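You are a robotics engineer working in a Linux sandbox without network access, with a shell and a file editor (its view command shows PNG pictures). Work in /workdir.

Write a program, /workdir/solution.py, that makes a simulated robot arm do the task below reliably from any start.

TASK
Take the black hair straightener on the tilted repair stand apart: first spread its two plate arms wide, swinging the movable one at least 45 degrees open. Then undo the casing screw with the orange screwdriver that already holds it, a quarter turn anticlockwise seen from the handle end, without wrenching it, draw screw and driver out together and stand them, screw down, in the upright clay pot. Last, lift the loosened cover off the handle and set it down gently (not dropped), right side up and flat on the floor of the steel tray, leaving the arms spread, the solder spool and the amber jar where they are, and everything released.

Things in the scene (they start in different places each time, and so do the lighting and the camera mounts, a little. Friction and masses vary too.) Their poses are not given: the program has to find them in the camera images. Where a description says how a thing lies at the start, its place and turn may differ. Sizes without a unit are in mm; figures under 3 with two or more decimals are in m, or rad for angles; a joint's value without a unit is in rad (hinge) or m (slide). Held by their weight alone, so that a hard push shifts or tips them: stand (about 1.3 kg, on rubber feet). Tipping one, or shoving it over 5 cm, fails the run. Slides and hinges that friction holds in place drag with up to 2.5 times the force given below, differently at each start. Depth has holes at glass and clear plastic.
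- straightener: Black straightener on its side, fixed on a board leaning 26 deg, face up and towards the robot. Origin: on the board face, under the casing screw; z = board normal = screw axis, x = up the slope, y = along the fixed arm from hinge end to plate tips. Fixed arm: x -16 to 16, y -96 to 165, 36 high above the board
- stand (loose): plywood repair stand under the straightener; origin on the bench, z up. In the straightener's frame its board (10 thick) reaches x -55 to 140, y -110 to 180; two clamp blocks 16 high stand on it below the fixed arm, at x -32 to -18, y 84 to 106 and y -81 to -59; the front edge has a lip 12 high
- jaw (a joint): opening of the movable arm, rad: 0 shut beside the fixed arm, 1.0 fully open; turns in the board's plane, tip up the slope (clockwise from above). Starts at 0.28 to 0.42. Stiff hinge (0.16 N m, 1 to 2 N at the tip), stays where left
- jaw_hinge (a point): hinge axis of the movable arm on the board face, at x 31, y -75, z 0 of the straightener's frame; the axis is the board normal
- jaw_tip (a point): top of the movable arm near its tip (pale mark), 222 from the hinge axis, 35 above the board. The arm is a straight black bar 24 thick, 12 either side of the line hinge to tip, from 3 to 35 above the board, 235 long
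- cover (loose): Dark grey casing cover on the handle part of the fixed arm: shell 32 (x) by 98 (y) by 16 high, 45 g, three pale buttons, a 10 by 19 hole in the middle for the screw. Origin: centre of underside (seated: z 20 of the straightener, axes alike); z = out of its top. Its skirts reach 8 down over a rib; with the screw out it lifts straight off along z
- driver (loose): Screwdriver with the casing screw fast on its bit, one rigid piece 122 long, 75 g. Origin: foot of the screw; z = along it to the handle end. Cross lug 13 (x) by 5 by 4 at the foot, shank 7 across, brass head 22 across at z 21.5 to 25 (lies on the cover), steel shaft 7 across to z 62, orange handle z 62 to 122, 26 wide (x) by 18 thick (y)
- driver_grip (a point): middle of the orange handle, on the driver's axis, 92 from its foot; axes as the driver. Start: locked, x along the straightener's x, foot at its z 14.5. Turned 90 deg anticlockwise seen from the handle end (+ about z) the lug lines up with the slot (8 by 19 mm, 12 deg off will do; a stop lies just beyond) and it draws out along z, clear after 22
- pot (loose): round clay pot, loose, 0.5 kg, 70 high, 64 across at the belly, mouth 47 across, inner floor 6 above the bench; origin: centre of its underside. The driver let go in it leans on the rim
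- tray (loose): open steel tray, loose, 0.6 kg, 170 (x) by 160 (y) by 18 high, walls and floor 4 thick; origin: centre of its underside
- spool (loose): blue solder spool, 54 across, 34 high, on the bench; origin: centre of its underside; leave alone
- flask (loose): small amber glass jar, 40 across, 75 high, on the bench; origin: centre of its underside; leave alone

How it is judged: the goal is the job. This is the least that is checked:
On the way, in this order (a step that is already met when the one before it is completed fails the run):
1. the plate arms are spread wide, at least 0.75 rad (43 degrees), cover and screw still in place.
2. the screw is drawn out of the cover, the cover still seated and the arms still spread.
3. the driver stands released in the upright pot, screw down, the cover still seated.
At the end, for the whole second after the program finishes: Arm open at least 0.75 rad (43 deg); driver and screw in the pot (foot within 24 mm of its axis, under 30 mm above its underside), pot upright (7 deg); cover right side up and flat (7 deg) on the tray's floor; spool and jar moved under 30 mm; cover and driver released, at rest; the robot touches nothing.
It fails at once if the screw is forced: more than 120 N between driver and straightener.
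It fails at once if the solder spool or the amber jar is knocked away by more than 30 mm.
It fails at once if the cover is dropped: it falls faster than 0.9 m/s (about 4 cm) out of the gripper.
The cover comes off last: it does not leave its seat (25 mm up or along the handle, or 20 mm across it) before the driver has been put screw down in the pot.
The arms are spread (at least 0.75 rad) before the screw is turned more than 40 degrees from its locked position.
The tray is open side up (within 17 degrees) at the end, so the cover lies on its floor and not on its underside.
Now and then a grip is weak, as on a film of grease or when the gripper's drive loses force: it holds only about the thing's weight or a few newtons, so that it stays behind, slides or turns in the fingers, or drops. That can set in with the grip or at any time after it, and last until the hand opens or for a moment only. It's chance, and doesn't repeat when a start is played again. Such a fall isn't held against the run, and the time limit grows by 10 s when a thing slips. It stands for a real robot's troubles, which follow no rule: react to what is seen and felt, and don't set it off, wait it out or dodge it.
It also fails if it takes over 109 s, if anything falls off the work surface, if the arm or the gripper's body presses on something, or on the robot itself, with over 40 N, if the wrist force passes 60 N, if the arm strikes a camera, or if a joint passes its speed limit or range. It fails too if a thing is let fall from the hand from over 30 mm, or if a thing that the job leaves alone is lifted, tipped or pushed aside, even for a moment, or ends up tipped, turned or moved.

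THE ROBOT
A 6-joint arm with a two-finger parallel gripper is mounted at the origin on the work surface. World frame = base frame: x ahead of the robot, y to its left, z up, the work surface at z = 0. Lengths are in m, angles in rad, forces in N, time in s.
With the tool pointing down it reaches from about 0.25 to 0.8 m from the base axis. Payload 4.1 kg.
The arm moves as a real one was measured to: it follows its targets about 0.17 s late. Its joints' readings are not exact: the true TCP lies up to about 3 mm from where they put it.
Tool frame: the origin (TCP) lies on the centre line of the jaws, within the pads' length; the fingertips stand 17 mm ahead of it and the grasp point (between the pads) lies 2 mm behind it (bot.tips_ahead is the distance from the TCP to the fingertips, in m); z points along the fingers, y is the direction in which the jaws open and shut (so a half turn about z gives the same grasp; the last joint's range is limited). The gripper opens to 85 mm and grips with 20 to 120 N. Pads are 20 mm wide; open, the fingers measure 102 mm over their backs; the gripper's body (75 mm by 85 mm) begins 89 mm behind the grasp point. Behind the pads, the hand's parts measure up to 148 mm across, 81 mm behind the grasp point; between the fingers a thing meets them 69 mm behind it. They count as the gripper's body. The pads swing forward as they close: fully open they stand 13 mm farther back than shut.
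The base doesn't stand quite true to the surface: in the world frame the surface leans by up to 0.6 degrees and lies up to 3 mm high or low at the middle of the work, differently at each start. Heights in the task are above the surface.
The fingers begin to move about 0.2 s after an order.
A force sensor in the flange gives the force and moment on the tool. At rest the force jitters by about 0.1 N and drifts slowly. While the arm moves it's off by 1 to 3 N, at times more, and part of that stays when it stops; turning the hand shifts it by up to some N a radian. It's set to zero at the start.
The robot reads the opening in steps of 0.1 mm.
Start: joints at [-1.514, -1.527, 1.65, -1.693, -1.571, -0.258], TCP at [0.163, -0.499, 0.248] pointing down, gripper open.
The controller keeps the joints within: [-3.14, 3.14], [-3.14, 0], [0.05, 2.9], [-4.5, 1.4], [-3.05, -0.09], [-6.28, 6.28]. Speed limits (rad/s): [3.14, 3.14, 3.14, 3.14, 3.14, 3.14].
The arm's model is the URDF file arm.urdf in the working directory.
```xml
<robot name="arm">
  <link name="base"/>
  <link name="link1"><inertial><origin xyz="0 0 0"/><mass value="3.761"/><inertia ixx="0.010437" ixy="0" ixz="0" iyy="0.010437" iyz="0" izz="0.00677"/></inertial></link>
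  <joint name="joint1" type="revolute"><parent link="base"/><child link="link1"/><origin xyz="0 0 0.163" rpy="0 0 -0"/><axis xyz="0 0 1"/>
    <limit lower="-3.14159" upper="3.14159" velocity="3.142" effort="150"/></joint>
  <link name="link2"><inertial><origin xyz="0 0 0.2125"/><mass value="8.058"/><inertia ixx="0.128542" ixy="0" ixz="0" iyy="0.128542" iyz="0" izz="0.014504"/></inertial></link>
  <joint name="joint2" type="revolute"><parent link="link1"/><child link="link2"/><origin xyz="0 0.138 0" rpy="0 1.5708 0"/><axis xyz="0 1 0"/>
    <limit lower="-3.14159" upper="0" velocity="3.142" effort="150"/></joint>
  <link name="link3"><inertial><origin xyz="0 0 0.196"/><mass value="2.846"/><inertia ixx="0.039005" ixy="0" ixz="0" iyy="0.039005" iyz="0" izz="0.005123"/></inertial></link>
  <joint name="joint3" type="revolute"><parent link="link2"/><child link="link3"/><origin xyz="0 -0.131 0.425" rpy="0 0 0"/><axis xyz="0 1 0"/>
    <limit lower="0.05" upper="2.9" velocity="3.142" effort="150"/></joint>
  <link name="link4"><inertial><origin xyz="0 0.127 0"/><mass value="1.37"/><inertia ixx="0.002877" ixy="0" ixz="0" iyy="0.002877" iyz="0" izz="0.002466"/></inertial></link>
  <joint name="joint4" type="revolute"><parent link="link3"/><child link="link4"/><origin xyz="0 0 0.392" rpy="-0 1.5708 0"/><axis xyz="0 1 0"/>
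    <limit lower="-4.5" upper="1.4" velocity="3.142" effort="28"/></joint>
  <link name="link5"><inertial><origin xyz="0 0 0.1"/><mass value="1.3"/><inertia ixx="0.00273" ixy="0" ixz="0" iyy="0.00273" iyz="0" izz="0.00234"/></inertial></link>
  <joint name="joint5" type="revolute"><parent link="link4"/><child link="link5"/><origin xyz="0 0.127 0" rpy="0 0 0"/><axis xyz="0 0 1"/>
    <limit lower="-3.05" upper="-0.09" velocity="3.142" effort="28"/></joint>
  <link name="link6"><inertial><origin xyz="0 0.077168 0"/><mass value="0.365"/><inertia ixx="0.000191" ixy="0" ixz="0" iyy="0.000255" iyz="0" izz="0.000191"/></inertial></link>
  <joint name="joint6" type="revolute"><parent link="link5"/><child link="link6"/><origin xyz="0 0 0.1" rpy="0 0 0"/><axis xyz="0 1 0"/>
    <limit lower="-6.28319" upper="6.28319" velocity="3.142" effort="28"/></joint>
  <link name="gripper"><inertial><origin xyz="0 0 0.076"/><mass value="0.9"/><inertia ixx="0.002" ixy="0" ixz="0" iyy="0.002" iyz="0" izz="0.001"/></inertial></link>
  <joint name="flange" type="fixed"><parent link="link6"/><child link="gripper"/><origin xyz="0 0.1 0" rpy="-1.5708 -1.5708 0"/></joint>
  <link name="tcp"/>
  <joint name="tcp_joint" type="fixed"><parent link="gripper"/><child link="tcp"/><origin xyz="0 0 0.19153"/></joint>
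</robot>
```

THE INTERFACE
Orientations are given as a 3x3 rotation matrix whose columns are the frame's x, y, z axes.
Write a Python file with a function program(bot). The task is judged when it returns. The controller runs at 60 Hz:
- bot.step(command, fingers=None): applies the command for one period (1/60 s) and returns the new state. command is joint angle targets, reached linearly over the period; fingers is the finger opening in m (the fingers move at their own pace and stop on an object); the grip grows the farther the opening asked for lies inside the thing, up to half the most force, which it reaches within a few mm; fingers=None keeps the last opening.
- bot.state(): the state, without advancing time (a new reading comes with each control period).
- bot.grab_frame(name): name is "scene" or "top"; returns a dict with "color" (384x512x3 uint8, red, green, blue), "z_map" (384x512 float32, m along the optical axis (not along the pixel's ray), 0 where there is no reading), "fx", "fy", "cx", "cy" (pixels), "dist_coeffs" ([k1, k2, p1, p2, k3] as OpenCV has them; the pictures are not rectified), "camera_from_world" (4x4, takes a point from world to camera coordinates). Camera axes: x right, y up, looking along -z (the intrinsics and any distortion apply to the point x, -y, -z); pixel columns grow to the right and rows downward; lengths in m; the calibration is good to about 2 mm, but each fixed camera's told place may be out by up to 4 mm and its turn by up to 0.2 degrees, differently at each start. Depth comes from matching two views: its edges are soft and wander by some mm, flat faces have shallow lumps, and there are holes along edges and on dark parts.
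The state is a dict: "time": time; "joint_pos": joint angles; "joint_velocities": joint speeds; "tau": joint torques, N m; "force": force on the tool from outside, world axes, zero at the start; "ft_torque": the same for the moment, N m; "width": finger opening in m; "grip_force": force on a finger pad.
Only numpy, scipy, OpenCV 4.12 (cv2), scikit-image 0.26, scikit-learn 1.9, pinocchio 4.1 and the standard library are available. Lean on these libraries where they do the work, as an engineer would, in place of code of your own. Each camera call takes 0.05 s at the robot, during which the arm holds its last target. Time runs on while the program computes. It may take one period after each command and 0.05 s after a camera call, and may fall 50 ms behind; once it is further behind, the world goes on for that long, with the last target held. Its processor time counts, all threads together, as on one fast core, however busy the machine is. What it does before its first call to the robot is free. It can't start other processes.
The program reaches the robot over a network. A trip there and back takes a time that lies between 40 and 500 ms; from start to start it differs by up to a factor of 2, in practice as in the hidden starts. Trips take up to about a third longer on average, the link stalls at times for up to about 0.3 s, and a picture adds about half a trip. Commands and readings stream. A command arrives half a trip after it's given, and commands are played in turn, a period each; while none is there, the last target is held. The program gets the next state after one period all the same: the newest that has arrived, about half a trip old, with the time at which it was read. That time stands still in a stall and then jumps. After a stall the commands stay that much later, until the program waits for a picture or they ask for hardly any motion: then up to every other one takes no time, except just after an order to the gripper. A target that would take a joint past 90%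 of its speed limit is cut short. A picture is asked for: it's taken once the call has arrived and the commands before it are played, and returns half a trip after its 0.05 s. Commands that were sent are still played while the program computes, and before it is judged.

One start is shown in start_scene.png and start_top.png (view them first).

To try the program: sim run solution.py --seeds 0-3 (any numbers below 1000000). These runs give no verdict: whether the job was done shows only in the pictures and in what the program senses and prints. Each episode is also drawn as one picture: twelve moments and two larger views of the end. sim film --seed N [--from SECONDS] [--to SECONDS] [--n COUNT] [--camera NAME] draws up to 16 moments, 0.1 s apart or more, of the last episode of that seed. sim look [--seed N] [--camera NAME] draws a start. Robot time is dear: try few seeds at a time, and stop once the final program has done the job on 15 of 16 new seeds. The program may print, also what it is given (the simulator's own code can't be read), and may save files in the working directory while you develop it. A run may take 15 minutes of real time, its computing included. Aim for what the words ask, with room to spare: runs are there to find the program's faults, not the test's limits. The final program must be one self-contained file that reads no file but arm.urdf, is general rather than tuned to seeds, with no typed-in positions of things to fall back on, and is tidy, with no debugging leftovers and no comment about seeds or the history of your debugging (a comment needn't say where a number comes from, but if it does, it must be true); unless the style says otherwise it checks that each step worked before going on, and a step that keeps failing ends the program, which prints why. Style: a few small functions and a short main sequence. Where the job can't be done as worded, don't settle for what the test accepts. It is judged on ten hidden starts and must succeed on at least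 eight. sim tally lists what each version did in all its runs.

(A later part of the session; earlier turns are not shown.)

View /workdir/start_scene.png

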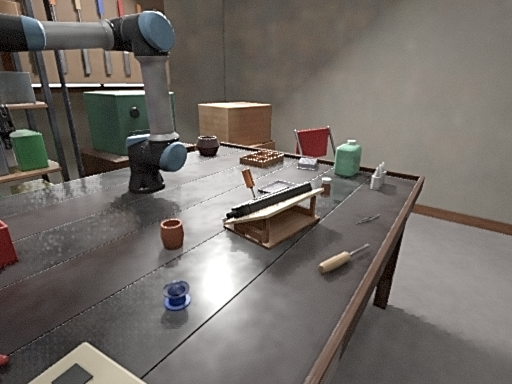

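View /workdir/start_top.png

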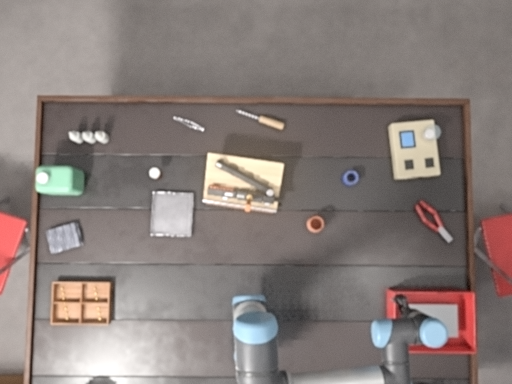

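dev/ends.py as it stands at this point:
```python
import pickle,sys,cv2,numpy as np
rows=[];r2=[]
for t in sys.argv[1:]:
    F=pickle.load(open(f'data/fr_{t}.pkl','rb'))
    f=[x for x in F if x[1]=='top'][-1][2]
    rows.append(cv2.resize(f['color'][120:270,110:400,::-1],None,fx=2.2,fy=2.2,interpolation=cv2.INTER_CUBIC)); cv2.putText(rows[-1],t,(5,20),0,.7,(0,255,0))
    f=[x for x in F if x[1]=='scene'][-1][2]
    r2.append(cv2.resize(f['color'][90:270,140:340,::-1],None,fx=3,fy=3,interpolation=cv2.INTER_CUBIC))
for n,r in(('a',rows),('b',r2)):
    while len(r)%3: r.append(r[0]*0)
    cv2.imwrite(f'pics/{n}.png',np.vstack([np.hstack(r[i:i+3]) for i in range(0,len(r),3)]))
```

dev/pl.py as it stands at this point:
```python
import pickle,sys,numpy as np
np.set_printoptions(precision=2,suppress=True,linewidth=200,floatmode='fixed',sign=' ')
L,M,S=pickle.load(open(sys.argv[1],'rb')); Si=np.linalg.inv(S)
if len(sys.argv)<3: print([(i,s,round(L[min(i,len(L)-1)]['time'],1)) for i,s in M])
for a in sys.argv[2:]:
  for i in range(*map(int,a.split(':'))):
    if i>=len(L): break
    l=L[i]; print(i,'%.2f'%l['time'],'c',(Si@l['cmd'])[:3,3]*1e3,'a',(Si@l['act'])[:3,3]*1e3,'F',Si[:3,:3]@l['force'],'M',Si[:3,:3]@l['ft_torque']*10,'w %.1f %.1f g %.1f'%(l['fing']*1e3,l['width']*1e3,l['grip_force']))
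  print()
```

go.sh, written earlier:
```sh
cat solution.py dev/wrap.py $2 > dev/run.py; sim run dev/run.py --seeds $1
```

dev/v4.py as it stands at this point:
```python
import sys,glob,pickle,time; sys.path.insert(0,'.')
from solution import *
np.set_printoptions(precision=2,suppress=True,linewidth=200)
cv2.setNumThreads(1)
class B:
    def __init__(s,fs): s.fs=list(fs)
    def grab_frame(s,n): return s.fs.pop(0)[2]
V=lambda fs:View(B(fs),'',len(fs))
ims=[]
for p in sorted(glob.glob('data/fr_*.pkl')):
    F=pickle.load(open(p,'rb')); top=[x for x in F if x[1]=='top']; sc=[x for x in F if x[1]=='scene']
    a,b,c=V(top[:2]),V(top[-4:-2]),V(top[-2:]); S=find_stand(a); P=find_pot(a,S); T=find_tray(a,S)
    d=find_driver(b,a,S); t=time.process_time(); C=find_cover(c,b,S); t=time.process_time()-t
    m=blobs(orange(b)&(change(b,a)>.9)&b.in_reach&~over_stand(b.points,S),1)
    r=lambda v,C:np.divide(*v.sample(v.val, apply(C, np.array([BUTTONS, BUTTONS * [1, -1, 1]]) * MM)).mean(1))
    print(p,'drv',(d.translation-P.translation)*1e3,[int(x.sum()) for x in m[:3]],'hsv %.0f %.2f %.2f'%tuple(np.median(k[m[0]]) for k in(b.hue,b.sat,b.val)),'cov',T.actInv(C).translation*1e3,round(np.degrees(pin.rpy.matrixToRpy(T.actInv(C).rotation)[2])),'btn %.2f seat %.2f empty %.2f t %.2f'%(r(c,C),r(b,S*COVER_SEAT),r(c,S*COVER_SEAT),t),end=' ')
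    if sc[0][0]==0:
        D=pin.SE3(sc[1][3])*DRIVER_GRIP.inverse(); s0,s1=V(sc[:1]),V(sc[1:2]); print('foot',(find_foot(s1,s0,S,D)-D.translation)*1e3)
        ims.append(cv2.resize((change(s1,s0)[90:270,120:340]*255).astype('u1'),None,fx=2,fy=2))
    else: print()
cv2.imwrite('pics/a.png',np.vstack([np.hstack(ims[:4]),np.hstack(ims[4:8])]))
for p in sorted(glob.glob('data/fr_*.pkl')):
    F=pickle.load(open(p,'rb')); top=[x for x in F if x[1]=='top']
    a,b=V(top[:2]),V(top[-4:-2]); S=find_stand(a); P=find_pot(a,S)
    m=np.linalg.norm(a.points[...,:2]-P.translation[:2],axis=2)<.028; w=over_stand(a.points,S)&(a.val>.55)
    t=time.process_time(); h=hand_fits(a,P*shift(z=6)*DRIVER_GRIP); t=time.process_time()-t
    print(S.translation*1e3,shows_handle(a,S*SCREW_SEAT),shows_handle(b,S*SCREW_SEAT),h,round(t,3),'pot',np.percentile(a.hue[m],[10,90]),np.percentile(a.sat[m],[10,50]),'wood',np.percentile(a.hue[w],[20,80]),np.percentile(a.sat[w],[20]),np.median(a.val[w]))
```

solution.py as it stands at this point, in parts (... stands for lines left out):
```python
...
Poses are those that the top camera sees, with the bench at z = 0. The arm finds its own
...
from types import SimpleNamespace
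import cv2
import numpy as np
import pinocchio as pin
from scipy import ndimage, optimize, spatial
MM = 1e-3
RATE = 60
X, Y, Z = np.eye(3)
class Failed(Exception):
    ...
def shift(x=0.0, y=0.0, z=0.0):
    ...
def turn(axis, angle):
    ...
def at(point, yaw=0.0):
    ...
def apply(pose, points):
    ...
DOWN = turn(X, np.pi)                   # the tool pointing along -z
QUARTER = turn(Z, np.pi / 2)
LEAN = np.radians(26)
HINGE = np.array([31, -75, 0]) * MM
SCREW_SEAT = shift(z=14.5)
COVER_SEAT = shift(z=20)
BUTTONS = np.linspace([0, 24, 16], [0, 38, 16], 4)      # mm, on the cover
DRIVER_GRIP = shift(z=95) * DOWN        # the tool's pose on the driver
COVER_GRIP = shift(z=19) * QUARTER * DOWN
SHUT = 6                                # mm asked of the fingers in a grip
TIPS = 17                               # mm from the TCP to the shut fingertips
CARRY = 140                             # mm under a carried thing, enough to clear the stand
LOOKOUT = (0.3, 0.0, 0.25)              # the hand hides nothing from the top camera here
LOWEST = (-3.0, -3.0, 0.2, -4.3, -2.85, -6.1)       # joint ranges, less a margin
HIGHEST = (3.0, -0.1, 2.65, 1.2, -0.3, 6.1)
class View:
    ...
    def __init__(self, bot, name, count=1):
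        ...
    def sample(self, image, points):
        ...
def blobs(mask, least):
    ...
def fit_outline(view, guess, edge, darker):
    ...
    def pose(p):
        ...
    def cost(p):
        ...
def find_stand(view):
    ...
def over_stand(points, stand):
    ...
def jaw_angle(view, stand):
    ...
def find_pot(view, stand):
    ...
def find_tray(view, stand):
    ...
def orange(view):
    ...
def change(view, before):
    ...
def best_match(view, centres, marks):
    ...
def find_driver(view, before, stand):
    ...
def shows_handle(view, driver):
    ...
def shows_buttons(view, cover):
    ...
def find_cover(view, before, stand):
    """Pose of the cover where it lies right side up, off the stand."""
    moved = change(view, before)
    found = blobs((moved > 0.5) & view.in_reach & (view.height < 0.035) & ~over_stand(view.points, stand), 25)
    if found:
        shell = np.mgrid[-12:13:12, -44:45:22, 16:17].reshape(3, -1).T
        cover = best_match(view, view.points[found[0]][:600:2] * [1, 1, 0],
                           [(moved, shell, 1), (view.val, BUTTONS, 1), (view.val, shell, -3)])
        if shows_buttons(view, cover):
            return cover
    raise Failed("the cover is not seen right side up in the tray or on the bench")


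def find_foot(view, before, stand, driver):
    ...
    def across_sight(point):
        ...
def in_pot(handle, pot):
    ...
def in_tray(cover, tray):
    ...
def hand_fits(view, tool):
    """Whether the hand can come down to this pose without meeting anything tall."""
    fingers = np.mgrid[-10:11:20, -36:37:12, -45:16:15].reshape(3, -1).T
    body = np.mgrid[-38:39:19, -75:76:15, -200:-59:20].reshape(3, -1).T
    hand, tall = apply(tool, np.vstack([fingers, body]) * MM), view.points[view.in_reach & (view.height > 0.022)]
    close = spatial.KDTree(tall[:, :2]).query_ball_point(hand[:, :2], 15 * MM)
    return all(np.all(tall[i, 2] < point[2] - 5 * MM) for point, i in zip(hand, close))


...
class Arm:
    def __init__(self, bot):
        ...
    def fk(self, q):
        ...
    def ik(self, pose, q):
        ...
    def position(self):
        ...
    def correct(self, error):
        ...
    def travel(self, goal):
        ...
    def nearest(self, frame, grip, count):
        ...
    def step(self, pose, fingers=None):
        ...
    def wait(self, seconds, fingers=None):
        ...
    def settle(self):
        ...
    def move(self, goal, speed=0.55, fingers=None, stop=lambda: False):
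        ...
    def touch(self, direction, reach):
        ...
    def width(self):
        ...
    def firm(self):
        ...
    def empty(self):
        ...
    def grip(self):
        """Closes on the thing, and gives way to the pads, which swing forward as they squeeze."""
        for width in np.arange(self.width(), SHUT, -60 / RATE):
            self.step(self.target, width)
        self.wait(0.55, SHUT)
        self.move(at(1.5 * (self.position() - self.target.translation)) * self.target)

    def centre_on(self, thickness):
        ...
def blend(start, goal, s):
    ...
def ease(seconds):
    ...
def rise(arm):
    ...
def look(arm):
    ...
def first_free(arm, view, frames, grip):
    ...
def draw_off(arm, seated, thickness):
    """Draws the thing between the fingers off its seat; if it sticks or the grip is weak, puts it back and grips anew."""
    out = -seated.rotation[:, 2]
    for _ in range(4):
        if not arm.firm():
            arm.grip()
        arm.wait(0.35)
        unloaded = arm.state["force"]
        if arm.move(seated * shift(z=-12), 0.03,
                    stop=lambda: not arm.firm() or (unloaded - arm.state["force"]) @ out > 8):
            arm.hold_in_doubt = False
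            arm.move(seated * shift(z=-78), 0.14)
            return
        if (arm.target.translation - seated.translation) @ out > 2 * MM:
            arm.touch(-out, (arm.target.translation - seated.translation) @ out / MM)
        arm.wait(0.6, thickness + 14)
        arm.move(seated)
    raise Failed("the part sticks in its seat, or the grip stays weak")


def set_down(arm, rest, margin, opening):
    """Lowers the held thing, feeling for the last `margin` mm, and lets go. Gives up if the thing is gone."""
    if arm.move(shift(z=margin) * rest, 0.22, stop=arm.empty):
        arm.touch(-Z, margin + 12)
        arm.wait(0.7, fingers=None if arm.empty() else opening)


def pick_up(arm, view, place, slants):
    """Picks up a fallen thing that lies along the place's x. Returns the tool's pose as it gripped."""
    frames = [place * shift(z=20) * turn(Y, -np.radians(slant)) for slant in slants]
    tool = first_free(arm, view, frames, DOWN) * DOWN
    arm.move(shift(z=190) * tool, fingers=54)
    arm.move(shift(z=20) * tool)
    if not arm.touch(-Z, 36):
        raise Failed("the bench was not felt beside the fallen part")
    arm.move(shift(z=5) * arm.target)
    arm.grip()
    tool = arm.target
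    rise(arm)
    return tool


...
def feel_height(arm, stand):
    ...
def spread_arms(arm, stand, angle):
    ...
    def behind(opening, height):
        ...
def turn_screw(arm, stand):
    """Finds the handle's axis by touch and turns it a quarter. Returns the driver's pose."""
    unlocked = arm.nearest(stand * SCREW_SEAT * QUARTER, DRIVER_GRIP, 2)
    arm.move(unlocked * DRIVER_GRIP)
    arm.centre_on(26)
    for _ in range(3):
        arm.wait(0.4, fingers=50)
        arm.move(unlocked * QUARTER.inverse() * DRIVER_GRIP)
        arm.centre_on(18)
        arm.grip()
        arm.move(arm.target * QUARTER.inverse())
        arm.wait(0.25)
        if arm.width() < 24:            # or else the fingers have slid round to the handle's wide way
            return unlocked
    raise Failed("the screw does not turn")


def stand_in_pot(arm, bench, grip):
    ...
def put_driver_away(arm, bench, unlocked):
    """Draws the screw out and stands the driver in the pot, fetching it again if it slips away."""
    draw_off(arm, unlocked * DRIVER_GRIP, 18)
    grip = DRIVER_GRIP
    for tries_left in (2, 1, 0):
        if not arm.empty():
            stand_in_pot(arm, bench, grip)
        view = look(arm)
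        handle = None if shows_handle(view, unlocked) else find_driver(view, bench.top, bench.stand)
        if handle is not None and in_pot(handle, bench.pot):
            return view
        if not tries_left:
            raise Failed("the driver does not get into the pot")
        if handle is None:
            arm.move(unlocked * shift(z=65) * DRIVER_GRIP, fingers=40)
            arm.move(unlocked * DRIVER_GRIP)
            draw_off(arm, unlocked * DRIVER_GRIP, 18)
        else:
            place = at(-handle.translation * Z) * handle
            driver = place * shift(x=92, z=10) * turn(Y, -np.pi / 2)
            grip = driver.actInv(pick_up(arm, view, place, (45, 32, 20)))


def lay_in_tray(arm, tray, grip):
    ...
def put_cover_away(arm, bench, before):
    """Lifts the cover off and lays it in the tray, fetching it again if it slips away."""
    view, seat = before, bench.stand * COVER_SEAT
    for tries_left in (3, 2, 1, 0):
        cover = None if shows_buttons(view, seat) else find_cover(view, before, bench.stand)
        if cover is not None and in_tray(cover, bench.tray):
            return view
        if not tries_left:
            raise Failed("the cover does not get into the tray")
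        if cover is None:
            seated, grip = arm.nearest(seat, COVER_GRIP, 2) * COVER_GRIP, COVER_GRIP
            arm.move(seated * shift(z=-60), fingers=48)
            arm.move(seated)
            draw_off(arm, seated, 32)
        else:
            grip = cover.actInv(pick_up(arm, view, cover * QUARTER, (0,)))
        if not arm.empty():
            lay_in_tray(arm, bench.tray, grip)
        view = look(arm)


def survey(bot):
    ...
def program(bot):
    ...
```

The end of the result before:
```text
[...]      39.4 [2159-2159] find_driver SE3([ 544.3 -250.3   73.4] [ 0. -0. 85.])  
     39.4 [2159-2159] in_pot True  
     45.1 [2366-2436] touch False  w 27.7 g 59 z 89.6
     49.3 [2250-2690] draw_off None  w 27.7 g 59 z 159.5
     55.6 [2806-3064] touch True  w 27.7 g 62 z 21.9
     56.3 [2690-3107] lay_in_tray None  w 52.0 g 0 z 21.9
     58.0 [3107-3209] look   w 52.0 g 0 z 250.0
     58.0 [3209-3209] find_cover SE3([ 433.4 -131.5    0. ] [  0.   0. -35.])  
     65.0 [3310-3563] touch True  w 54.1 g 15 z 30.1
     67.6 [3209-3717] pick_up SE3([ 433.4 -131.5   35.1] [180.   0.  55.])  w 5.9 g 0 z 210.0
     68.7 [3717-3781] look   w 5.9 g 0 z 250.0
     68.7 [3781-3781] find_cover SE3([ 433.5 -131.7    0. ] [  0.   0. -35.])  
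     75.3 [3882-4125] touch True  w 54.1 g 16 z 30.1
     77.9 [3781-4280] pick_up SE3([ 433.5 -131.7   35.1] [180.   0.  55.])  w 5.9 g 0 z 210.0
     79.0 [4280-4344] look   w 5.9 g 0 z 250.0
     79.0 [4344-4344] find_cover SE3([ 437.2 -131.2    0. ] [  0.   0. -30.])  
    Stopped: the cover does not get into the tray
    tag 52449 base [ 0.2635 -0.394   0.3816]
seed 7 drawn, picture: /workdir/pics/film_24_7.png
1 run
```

```bash
cd /workdir; python3 dev/ends.py 81000 52449; python3 dev/pl.py data/log_52449.pkl 2270:2440:8 2580:2660:8| cut -c1-170
```

View /workdir/pics/a.png

```text
2270 42.36 c [  0.00   0.00  39.00] a [-0.21 -0.05 42.71] F [-7.28 -3.60  1.66] M [-0.43  9.44  1.09] w 28.0 48.0 g 0.0
2278 42.46 c [  0.00   0.00  39.00] a [-0.10 -0.03 40.17] F [-7.33 -2.58  1.94] M [-0.33  9.34  0.98] w 20.0 46.8 g 0.0
2286 42.61 c [  0.00   0.00  39.00] a [-0.03 -0.01 39.19] F [-6.96 -2.68  1.76] M [-0.38  9.20  1.05] w 12.0 38.8 g 0.0
2294 42.74 c [  0.00   0.00  39.00] a [ 0.03 -0.00 39.07] F [-10.13  -2.93  15.29] M [-0.97 18.92  0.88] w 6.0 31.0 g 14.2
2302 42.89 c [  0.00   0.00  39.00] a [ 0.50 -0.01 39.49] F [-9.58 -3.61 14.55] M [-1.26 17.52  1.22] w 6.0 27.9 g 59.1
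2310 43.02 c [  0.00   0.00  39.00] a [ 0.51 -0.00 39.49] F [-9.94 -3.47 14.89] M [-1.20 17.61  1.22] w 6.0 27.9 g 59.1
2318 43.16 c [  0.00   0.00  39.00] a [  0.52   0.01  39.50] F [-9.62 -3.30 14.97] M [-1.03 17.66  1.14] w 6.0 27.9 g 59.1
2326 43.29 c [  0.03   0.00  39.03] a [  0.52   0.01  39.51] F [-9.80 -3.19 14.52] M [-0.80 17.55  1.14] w 6.0 27.9 g 59.1
2334 43.36 c [  0.74   0.01  39.71] a [  0.52   0.01  39.50] F [-9.68 -3.20 14.58] M [-0.83 17.52  1.11] w 6.0 27.9 g 59.1
2342 43.36 c [  0.76   0.01  39.74] a [  0.52   0.01  39.50] F [-9.68 -3.20 14.58] M [-0.83 17.52  1.11] w 6.0 27.9 g 59.1
2350 43.68 c [  0.76   0.01  39.74] a [  0.52   0.03  39.49] F [-9.69 -3.12 14.44] M [-0.73 17.54  1.20] w 6.0 27.9 g 59.1
2358 43.82 c [  0.75   0.01  40.00] a [  0.53   0.02  39.53] F [-9.38 -3.41 12.55] M [-0.60 16.68  1.18] w 6.0 27.9 g 59.0
2366 43.94 c [  0.63   0.01  41.72] a [  0.60   0.04  39.63] F [-8.15 -3.27  3.44] M [-0.42 11.52  1.13] w 6.0 27.7 g 59.2
2374 44.09 c [  0.63   0.01  41.72] a [  0.69   0.03  39.70] F [-7.64 -3.07  1.32] M [-0.38  9.89  1.08] w 6.0 27.7 g 59.4
2382 44.18 c [  0.63   0.01  41.72] a [  0.64   0.00  39.91] F [-7.56 -2.68  0.93] M [-0.43  9.87  0.98] w 6.0 27.7 g 59.4
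2390 44.36 c [  0.63   0.01  41.72] a [  0.63   0.01  41.28] F [-6.92 -2.99  1.43] M [-0.52  9.75  0.97] w 6.0 27.7 g 59.4
2398 44.48 c [  0.63   0.01  41.72] a [  0.60   0.01  41.59] F [-6.85 -2.60  1.29] M [-0.43  9.71  0.98] w 6.0 27.7 g 59.4
2406 44.62 c [  0.63   0.01  41.25] a [  0.58   0.01  41.66] F [-6.88 -2.78  1.03] M [-0.46  9.74  0.96] w 6.0 27.7 g 59.4
2414 44.75 c [  0.63   0.01  40.32] a [  0.57   0.02  41.68] F [-7.03 -2.97  1.22] M [-0.45  9.73  0.92] w 6.0 27.7 g 59.4
2422 44.88 c [  0.63   0.01  40.01] a [  0.58   0.01  41.57] F [-7.29 -2.92  1.06] M [-0.50  9.76  0.98] w 6.0 27.7 g 59.4
2430 45.02 c [  0.63   0.01  39.41] a [  0.58   0.02  40.91] F [-7.50 -3.17  1.16] M [-0.50  9.82  1.01] w 6.0 27.7 g 59.4
2438 45.13 c [  0.63   0.01  38.93] a [  0.56   0.05  40.34] F [-7.45 -2.96  1.10] M [-0.43  9.82  0.99] w 46.0 27.7 g 59.4

2580 47.52 c [ 0.75 -0.01 39.71] a [ 0.52 -0.00 39.53] F [-9.35 -2.89 10.00] M [-0.95 15.83  1.29] w 6.0 27.9 g 58.9
2588 47.66 c [ 0.75 -0.01 39.71] a [  0.61   0.02  39.63] F [-7.57 -2.45  1.71] M [-0.24 10.49  1.01] w 6.0 27.7 g 59.3
2596 47.77 c [ 0.75 -0.01 39.72] a [  0.67   0.00  39.65] F [-7.37 -2.75  0.68] M [-0.26  9.76  0.96] w 6.0 27.7 g 59.4
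2604 47.86 c [ 0.68 -0.01 40.74] a [ 0.68 -0.00 39.66] F [-7.33 -2.71  0.93] M [-0.53  9.77  1.01] w 6.0 27.7 g 59.4
2612 48.06 c [ 0.47 -0.01 43.87] a [ 0.69 -0.01 39.68] F [-7.56 -2.62  0.75] M [-0.47  9.79  1.02] w 6.0 27.7 g 59.4
2620 48.19 c [ 0.21 -0.00 47.78] a [ 0.65 -0.02 39.87] F [-7.77 -2.33  0.71] M [-0.39  9.83  1.03] w 6.0 27.7 g 59.4
2628 48.33 c [ 0.04 -0.00 50.43] a [ 0.53 -0.01 41.27] F [-7.64 -2.52  0.68] M [-0.41  9.82  1.01] w 6.0 27.7 g 59.4
2636 48.44 c [  0.00   0.00  51.00] a [ 0.40 -0.01 43.87] F [-7.61 -2.64  0.84] M [-0.45  9.68  0.91] w 6.0 27.7 g 59.4
2644 48.58 c [  0.00   0.00  52.79] a [ 0.20 -0.00 47.36] F [-6.94 -3.79  0.93] M [-0.47  9.62  1.01] w 6.0 27.7 g 59.4
2652 48.71 c [  0.00   0.00  61.93] a [ 0.06 -0.00 49.83] F [-6.83 -2.27  1.02] M [-0.44  9.72  0.96] w 6.0 27.7 g 59.4
```

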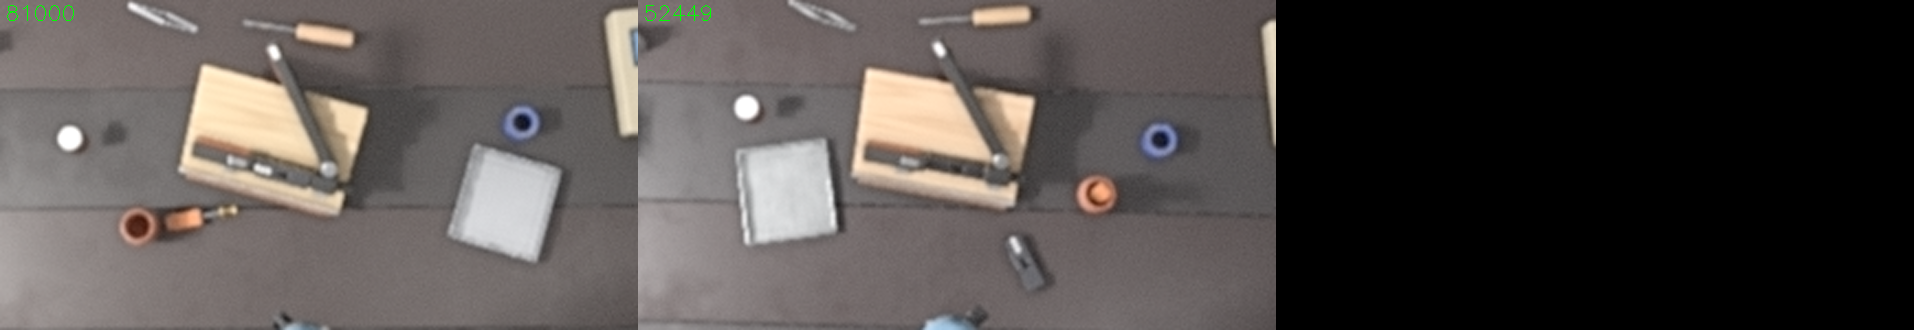

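```bash
cd /workdir; python3 - <<'E'
s=open('solution.py').read()
def rep(a,b):
    global s
    assert a in s,a
    s=s.replace(a,b)
def between(a,b,new):
    global s
    i=s.index(a); j=s.index(b,i) if b else len(s); s=s[:i]+new+s[j:]
rep('''        if not arm.firm():
            arm.grip()
        arm.wait(0.35)
        unloaded = arm.state["force"]
''','''        if not arm.firm():
            arm.grip()
''')
rep("    out = -seated.rotation[:, 2]\n",'    out, unloaded = -seated.rotation[:, 2], arm.state["force"]\n')
rep("        arm.wait(0.6, thickness + 14)\n        arm.move(seated)","        arm.release(thickness + 14)\n        arm.move(seated)")
rep("        arm.wait(0.7, fingers=None if arm.empty() else opening)","        if not arm.empty():\n            arm.release(opening)")
rep("        arm.wait(0.4, fingers=50)","        arm.release(50)")
rep("        self.move(at(1.5 * (self.position() - self.target.translation)) * self.target)\n",
'''        self.move(self.target * shift(z=1.5 * self.target.actInv(self.position())[2] / MM))

    def release(self, opening):
        for _ in range(3 * RATE):
            self.step(self.target, opening)
            if self.width() > opening - 8:
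                return
        raise Failed("the fingers do not open")
''')
between("        shell = np.mgrid","        if shows_buttons(view, cover)",'''        shell = np.mgrid[-11:12:22, -44:45:11, 16:17].reshape(3, -1).T
        unlike = abs(view.val - np.median(before.sample(before.val, apply(stand * COVER_SEAT, shell * MM))))
        spot = view.val - cv2.medianBlur(view.val, 5)
        centres = view.points[ndimage.binary_dilation(found[0], iterations=4) & view.in_reach] * [1, 1, 0]
        cover = best_match(view, centres[::len(centres) // 600 + 1],
                           [(0.3 * moved - 3 * unlike, shell, 1), (spot, BUTTONS, 4), (spot, 16 * Z[None], -2)])
''')
between("    fingers = np.mgrid","    return all(",'''    boxes = (np.mgrid[-10:11:20, -40:41:10, -45:16:15],         # fingers
             np.mgrid[-19:20:19, -70:71:14, -90:-44:15],        # their links
             np.mgrid[-38:39:19, -45:46:15, -210:-89:15])       # body
    hand = apply(tool, np.vstack([box.reshape(3, -1).T for box in boxes]) * MM)
    tall = view.points[view.in_reach & (view.height > 0.025)]
    close = spatial.KDTree(tall[:, :2]).query_ball_point(hand[:, :2], 10 * MM)
''')
rep("def pick_up(arm, view, place, slants):","def pick_up(arm, view, place, thickness, slants):")
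rep("fingers=54)","fingers=thickness + 32)"); rep("place, (45,","place, 22, (45,"); rep("QUARTER, (0,)","QUARTER, 32, (0,)")
rep("-10:11:20, -40:41:10,","-10:11:20, -35:36:70,")
open('solution.py','w').write(s)
E
cat > dev/v5.py <<'E'
import sys,glob,pickle,time; sys.path.insert(0,'.')
from solution import *
np.set_printoptions(precision=2,suppress=True,linewidth=200)
cv2.setNumThreads(1)
class B:
    def __init__(s,fs): s.fs=list(fs)
    def grab_frame(s,n): return s.fs.pop(0)[2]
V=lambda fs:View(B(fs),'',len(fs))
for p in sorted(glob.glob('data/fr_*.pkl')):
    F=pickle.load(open(p,'rb')); top=[x for x in F if x[1]=='top']
    if len(top)<7: continue
    a,b,c=V(top[:2]),V(top[3:5]),V(top[-2:]); S=find_stand(a); T=find_tray(a,S)
    if '52449' in p: T=at([.42,-.12,0],.5)
    try: t=time.process_time(); C=find_cover(c,b,S); t=time.process_time()-t
    except Failed as e: print(p,e); continue
    r=lambda v,C:np.divide(*v.sample(v.val, apply(C, np.array([BUTTONS, BUTTONS * [1, -1, 1]]) * MM)).mean(1))
    print(p,T.actInv(C).translation*1e3,round(np.degrees(pin.rpy.matrixToRpy(T.actInv(C).rotation)[2])),r(c,C),t)
E
python3 dev/v5.py
```

```text
data/fr_149281.pkl [-6.38  4.52  0.  ] -91 1.6266652 0.40309677499999985
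data/fr_213984.pkl [0.   3.97 0.  ] -94 2.3088593 0.3846780670000003
data/fr_234655.pkl [-1.09 -5.92  0.  ] 0 1.6129994 0.3253287829999998
data/fr_331609.pkl [ 1.11 -0.17  0.  ] 0 1.781358 0.38381734499999887
data/fr_3643.pkl [-2.01 -4.47  0.  ] -1 1.6233177 0.33040795800000033
data/fr_4216.pkl [-3.54  6.41  0.  ] -95 2.0899904 0.36485664099999937
data/fr_52449.pkl [-3.95 -2.02  0.  ] -89 1.8047285 0.3823045539999992
data/fr_98709.pkl the cover is not seen right side up in the tray or on the bench
```

```bash
cd /workdir; sed -i 's/arm.release(50)/arm.release(52)/' solution.py; sh go.sh 0 dev/inj1.py| grep -v "correct\|printed\|find_[spt]"; sh go.sh 7 dev/inj3.py| grep -v "correct\|printed\|find_[spt]"
```

```text
seed 0: ran (47.55 s, 1.62 s of it while the program computed)
  peaks (forces smoothed over 0.04 s; joint_speed as a share of its limit): {'wrist_N': 20.61, 'joint_speed': 0.68}
      8.4 [204-394] touch True  w 0.0 g 9 z 103.3
      8.7 [410-410] jaw_angle 0.388  
     14.9 [784-784] jaw_angle 0.916  
     14.9 [410-784] spread_arms None  w 58.0 g 0 z 207.9
     28.3 [784-1565] turn_screw SE3([581.1  40.8  63.6] [-26.  -0.  74.])  w 16.0 g 59 z 149.3
     29.9 [1565-1661] draw_off None  w 16.0 g 59 z 219.1
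     31.3 [1746-1746] find_foot [0.493  0.2977 0.1919]  
     31.3 [1661-1746] stand_in_pot None  w 7.9 g 0 z 231.0
     33.3 [1746-1829] look   w 5.9 g 0 z 250.0
     33.3 [1829-1829] shows_handle False  
     33.3 [1829-1829] find_driver SE3([479.3 218.1  15.5] [  0.   0. -85.])  
     33.3 [1829-1829] in_pot False  
     43.4 [1978-2392] touch True  w 54.0 g 10 z 15.9
     46.0 [1829-2549] pick_up SE3([479.3 218.2  21. ] [180. -20. -85.])  w 14.1 g 66 z 210.0
    Stopped: the arm cannot reach there
    tag 81000 base [ 4.2756  1.5966 -4.4738]
seed 0 drawn, picture: /workdir/pics/film_25_0.png
1 run
seed 7: ran (84.36 s, 3.08 s of it while the program computed)
  peaks (forces smoothed over 0.04 s; joint_speed as a share of its limit): {'wrist_N': 55.27, 'joint_speed': 0.67}
     11.2 [194-495] touch True  w 0.0 g 9 z 101.8
     11.4 [511-511] jaw_angle 0.372  
     17.8 [889-889] jaw_angle 0.922  
     17.8 [511-889] spread_arms None  w 58.0 g 0 z 211.7
     30.0 [889-1581] turn_screw SE3([583.4   4.2  67.4] [-26.  -0.  81.])  w 16.0 g 59 z 153.1
     31.5 [1581-1677] draw_off None  w 16.0 g 59 z 222.9
     32.8 [1751-1751] find_foot [ 0.5468 -0.2393  0.1351]  
     37.6 [1812-2018] touch True  w 16.0 g 61 z 103.5
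     38.4 [1677-2065] stand_in_pot None  w 68.2 g 0 z 103.5
     40.2 [2065-2174] look   w 74.9 g 0 z 250.0
     40.2 [2174-2174] shows_handle False  
     40.2 [2174-2174] find_driver SE3([ 537.8 -252.1   54.7] [ 0. -0. 80.])  
     40.2 [2174-2174] in_pot True  
     48.0 [2265-2579] draw_off None  w 27.7 g 59 z 159.5
     54.3 [2695-2958] touch True  w 27.7 g 62 z 22.0
     54.8 [2579-2990] lay_in_tray None  w 46.2 g 0 z 22.0
     56.5 [2990-3092] look   w 52.0 g 0 z 250.0
     56.5 [3092-3092] find_cover SE3([ 417.6 -123.9    0. ] [  0.   0. -60.])  
     68.0 [3191-3719] touch True  w 64.0 g 23 z 12.0
     70.8 [3092-3887] pick_up SE3([ 417.6 -123.9   18.2] [180.   0.  30.])  w 28.2 g 59 z 210.0
     79.2 [4038-4388] touch True  w 28.2 g 61 z 26.9
     79.7 [3887-4420] lay_in_tray None  w 44.0 g 0 z 26.9
     81.9 [4420-4550] look   w 52.0 g 0 z 250.0
     81.9 [4550-4550] find_cover SE3([534.7 307.7   0. ] [ 0. -0. 10.])  
     81.9 [4550-4550] jaw_angle 0.913  
    Done: arms spread, driver in the pot, cover in the tray.
    tag 52449 base [ 0.1991 -0.768   0.3959]
seed 7 drawn, picture: /workdir/pics/film_26_7.png
1 run
```

```bash
cd /workdir; python3 dev/pl.py data/log_52449.pkl 2265:2540:10 3660:3730:4 | cut -c1-170;  python3 dev/pl.py data/log_81000.pkl 2340:2500:10 | cut -c1-170
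```

View /workdir/pics/film_25_0.png

```text
2265 42.72 c [  0.00   0.00  39.00] a [-0.09 -0.15 90.46] F [-6.45 -2.11  3.26] M [-0.32  9.26  1.00] w 48.0 48.0 g 0.0
2275 42.90 c [  0.00   0.00  39.00] a [ 0.30 -0.08 58.82] F [-7.43 -3.06  2.33] M [-0.35  9.28  0.98] w 38.0 48.0 g 0.0
2285 43.06 c [  0.00   0.00  39.00] a [-0.22 -0.05 42.71] F [-6.72 -2.68  2.06] M [-0.36  9.23  1.02] w 28.0 48.0 g 0.0
2295 43.23 c [  0.00   0.00  39.00] a [-0.07 -0.01 39.46] F [-7.29 -2.35  1.59] M [-0.33  9.29  0.91] w 18.0 42.8 g 0.0
2305 43.36 c [  0.00   0.00  39.00] a [-0.02  0.01 39.10] F [-7.48 -2.60  1.99] M [-0.26  9.40  1.03] w 8.0 35.5 g 0.0
2315 43.36 c [  0.00   0.00  39.00] a [-0.02  0.01 39.10] F [-7.48 -2.60  1.99] M [-0.26  9.40  1.03] w 6.0 35.5 g 0.0
2325 43.73 c [  0.00   0.00  39.00] a [  0.04   0.01  39.05] F [-6.87 -2.45  1.50] M [-0.32  8.75  0.69] w 6.0 31.9 g 1.6
2335 43.86 c [  0.00   0.00  39.00] a [ 0.03 -0.01 39.02] F [-6.73 -2.50  1.57] M [-0.26  8.63  0.85] w 6.0 31.9 g 1.6
2345 44.05 c [  0.00   0.00  39.01] a [  0.05   0.01  39.03] F [-7.04 -2.46  1.76] M [-0.10  8.73  0.84] w 6.0 31.9 g 2.0
2355 44.19 c [  0.00   0.00  39.02] a [  0.04   0.01  39.02] F [-6.72 -2.39  1.69] M [-0.07  8.64  0.86] w 46.0 31.9 g 2.0
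2365 44.40 c [  0.00   0.00  39.02] a [  0.03   0.01  39.01] F [-7.15 -2.52  1.58] M [ 0.06  8.61  0.81] w 46.0 31.9 g 2.0
2375 44.57 c [  0.00   0.00  39.02] a [  0.03   0.01  39.02] F [-7.01 -2.66  1.37] M [ 0.02  8.45  0.85] w 46.0 31.9 g 2.0
2385 44.72 c [  0.00   0.00  39.02] a [ 0.04 -0.00 39.03] F [-7.24 -2.57  1.33] M [-0.24  9.32  1.00] w 46.0 34.2 g 0.0
2395 44.89 c [  0.00   0.00  39.00] a [-0.01 -0.01 39.01] F [-6.90 -2.67  1.41] M [-0.37  9.25  0.99] w 46.0 46.0 g 0.0
2405 45.07 c [  0.00   0.00  39.00] a [ 0.01 -0.00 39.02] F [-7.05 -2.34  1.43] M [-0.35  9.23  0.97] w 41.0 46.0 g 0.0
2415 45.23 c [  0.00   0.00  39.00] a [-0.00 -0.00 39.01] F [-7.09 -2.57  1.59] M [-0.32  9.21  1.00] w 31.0 46.0 g 0.0
2425 45.40 c [  0.00   0.00  39.00] a [-0.00  0.01 39.00] F [-7.12 -2.55  1.39] M [-0.35  9.23  1.01] w 21.0 46.0 g 0.0
2435 45.55 c [  0.00   0.00  39.00] a [ 0.02 -0.00 39.01] F [-6.86 -2.65  1.47] M [-0.37  9.21  1.04] w 11.0 37.8 g 0.0
2445 45.72 c [  0.00   0.00  39.00] a [ 0.37 -0.01 39.34] F [-11.44  -2.70  20.52] M [-1.06 23.64  0.93] w 6.0 28.6 g 48.2
2455 45.88 c [  0.00   0.00  39.00] a [ 0.50 -0.01 39.48] F [-9.45 -2.80 13.60] M [-1.16 17.09  1.09] w 6.0 27.9 g 59.1
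2465 46.07 c [  0.00   0.00  39.00] a [  0.49   0.00  39.47] F [-9.35 -2.57 13.58] M [-1.24 17.11  1.05] w 6.0 27.9 g 59.1
2475 46.22 c [  0.00   0.00  39.15] a [ 0.48 -0.01 39.47] F [-9.65 -2.62 13.73] M [-1.22 17.15  1.16] w 6.0 27.9 g 59.1
2485 46.40 c [ 0.00 -0.00 39.73] a [ 0.49 -0.01 39.47] F [-9.38 -2.62 13.67] M [-1.18 17.15  1.14] w 6.0 27.9 g 59.1
2495 46.57 c [  0.00   0.00  41.35] a [ 0.45 -0.02 39.54] F [-6.99 -2.52  6.92] M [-0.82  9.92  1.14] w 6.0 27.9 g 58.9
2505 46.73 c [  0.00   0.00  45.86] a [-0.00  0.00 39.68] F [-7.14 -2.95  0.70] M [-0.41  9.00  0.81] w 6.0 27.7 g 59.4
2515 46.88 c [  0.00   0.00  49.97] a [-0.04 -0.02 41.13] F [-7.60 -2.39  0.67] M [-0.46  8.75  0.75] w 6.0 27.7 g 59.4
2525 47.07 c [  0.00   0.00  51.00] a [-0.05 -0.00 45.23] F [-7.17 -2.21  0.71] M [-0.39  9.55  0.97] w 6.0 27.7 g 59.4
2535 47.19 c [  0.00   0.00  54.27] a [-0.04  0.01 48.30] F [-6.94 -3.18  1.14] M [-0.47  9.62  1.00] w 6.0 27.7 g 59.4

3660 67.08 c [-154.21 -151.78   27.90] a [-153.55 -151.78   29.26] F [-4.66 -0.18  2.78] M [ 0.40  1.28  0.65] w 64.0 64.0 g 0.0
3664 67.13 c [-154.32 -151.78   27.66] a [-153.62 -151.79   29.10] F [-5.08 -0.35  2.41] M [ 0.33  1.31  0.69] w 64.0 64.0 g 0.0
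3668 67.21 c [-154.40 -151.78   27.52] a [-153.75 -151.79   28.83] F [-4.93 -0.23  2.66] M [ 0.35  1.24  0.62] w 64.0 64.0 g 0.0
3672 67.28 c [-154.56 -151.78   27.17] a [-153.91 -151.78   28.55] F [-4.81 -0.40  2.91] M [ 0.39  1.30  0.57] w 64.0 64.0 g 0.0
3676 67.34 c [-154.67 -151.78   26.96] a [-153.99 -151.78   28.35] F [-4.70 -0.29  2.83] M [ 0.45  1.16  0.55] w 64.0 64.0 g 0.0
3680 67.42 c [-154.79 -151.78   26.70] a [-154.11 -151.78   28.08] F [-4.71 -0.11  4.23] M [ 1.02  2.18  0.39] w 64.0 64.0 g 0.7
3684 67.48 c [-154.82 -151.78   26.65] a [-154.11 -151.82   27.94] F [-3.80  0.39 13.27] M [ 5.31 13.23 -0.79] w 64.0 64.0 g 5.0
3688 67.54 c [-154.82 -151.78   26.65] a [-154.10 -151.84   27.85] F [-2.72  1.38 21.66] M [ 9.32 23.81 -2.14] w 64.0 64.0 g 8.9
3692 67.62 c [-154.82 -151.78   26.65] a [-154.10 -151.88   27.75] F [-1.96  1.72 31.79] M [14.53 37.11 -3.84] w 64.0 64.0 g 13.8
3696 67.68 c [-154.82 -151.78   26.65] a [-154.06 -151.91   27.67] F [-1.07  2.75 40.92] M [18.83 48.35 -5.23] w 64.0 64.0 g 18.0
3700 67.74 c [-154.82 -151.78   26.65] a [-154.04 -151.94   27.61] F [-0.53  2.88 46.56] M [21.60 55.71 -6.11] w 64.0 64.0 g 20.6
3704 67.81 c [-154.82 -151.78   26.65] a [-154.02 -151.95   27.59] F [-0.09  3.56 49.22] M [23.05 59.87 -6.56] w 64.0 64.0 g 22.0
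3708 67.87 c [-154.80 -151.78   26.69] a [-154.02 -151.96   27.58] F [-0.20  3.64 50.34] M [23.68 61.47 -6.75] w 64.0 64.0 g 22.5
3712 67.91 c [-154.48 -151.78   27.34] a [-154.02 -151.96   27.57] F [-0.22  3.64 50.70] M [23.88 62.26 -6.83] w 64.0 64.0 g 22.7
3716 68.01 c [-154.17 -151.78   27.98] a [-154.01 -151.96   27.56] F [-0.36  3.78 51.18] M [24.16 62.90 -6.92] w 64.0 64.0 g 22.9
3720 68.08 c [-154.07 -151.78   28.19] a [-154.00 -151.97   27.57] F [-0.47  3.51 51.55] M [24.18 63.14 -6.99] w 64.0 64.0 g 23.0
3724 68.14 c [-153.05 -151.78   30.28] a [-154.02 -151.97   27.58] F [-0.43  3.61 50.39] M [23.80 62.14 -6.78] w 64.0 64.0 g 22.5
3728 68.21 c [-152.03 -151.78   32.37] a [-154.05 -151.93   27.67] F [-1.84  2.85 39.97] M [19.23 50.63 -5.27] w 64.0 64.0 g 17.6

2340 42.53 c [-152.26  143.31   35.06] a [-151.60  143.31   36.42] F [ 0.84 -0.99 -3.25] M [ 4.96  1.71 -2.21] w 54.0 54.0 g 0.0
2350 42.69 c [-152.56  143.31   34.44] a [-151.87  143.33   35.85] F [ 1.39 -0.52 -3.37] M [ 4.98  1.60 -2.33] w 54.0 54.0 g 0.0
2360 42.88 c [-152.64  143.31   34.27] a [-151.98  143.37   35.27] F [ 2.57 -1.49  8.05] M [-7.56  9.15 -0.52] w 54.0 54.0 g 5.3
2370 43.04 c [-152.64  143.31   34.27] a [-152.00  143.42   35.07] F [ 2.36 -2.45 15.46] M [-17.04  15.51   0.60] w 54.0 54.0 g 8.7
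2380 43.21 c [-152.64  143.31   34.27] a [-151.99  143.43   35.03] F [ 2.55 -2.95 16.86] M [-19.29  17.04   0.91] w 54.0 54.0 g 9.4
2390 43.38 c [-152.02  143.31   35.54] a [-151.98  143.42   35.02] F [ 2.54 -3.04 17.14] M [-19.68  17.27   0.93] w 54.0 54.0 g 9.5
2400 43.54 c [-150.05  143.31   39.58] a [-151.99  143.38   35.20] F [ 1.69 -2.48 10.13] M [-12.34  12.74  -0.05] w 54.0 54.0 g 6.3
2410 43.68 c [-149.83  143.31   40.04] a [-151.89  143.35   35.73] F [ 0.54 -1.01 -2.33] M [ 3.59  2.73 -2.20] w 48.0 54.0 g 0.4
2420 43.88 c [-149.83  143.31   40.04] a [-150.31  143.34   38.98] F [ 1.16 -1.05 -4.18] M [ 5.11  1.73 -2.26] w 38.0 54.0 g 0.0
2430 44.02 c [-149.83  143.31   40.04] a [-149.89  143.34   39.86] F [ 1.21 -0.95 -4.25] M [ 4.99  1.69 -2.32] w 28.0 51.8 g 0.0
2440 44.21 c [-149.83  143.31   40.04] a [-149.83  143.32   40.03] F [ 0.54 -1.14 -4.38] M [ 4.95  1.92 -2.28] w 18.0 41.3 g 0.0
2450 44.37 c [-149.83  143.31   40.04] a [-149.84  143.32   40.03] F [ 0.71 -1.04 -4.53] M [ 5.02  1.87 -2.36] w 8.0 35.7 g 0.0
2460 44.53 c [-149.83  143.31   40.04] a [-149.83  143.31   40.04] F [ 0.74 -0.89 -4.37] M [ 5.02  2.12 -2.36] w 6.0 25.8 g 0.0
2470 44.71 c [-149.83  143.31   40.04] a [-149.73  143.34   40.09] F [ 1.27 -0.67 -0.94] M [ 2.10  3.08 -2.04] w 6.0 16.0 g 35.5
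2480 44.88 c [-149.83  143.31   40.04] a [-149.68  143.39   40.13] F [ 0.89 -1.27 -3.86] M [ 4.01  1.59 -1.90] w 6.0 15.0 g 53.1
2490 45.03 c [-149.81  143.33   40.09] a [-149.77  143.35   40.07] F [ 0.87 -0.64 -3.51] M [ 5.35  1.60 -2.23] w 6.0 17.4 g 11.6
```

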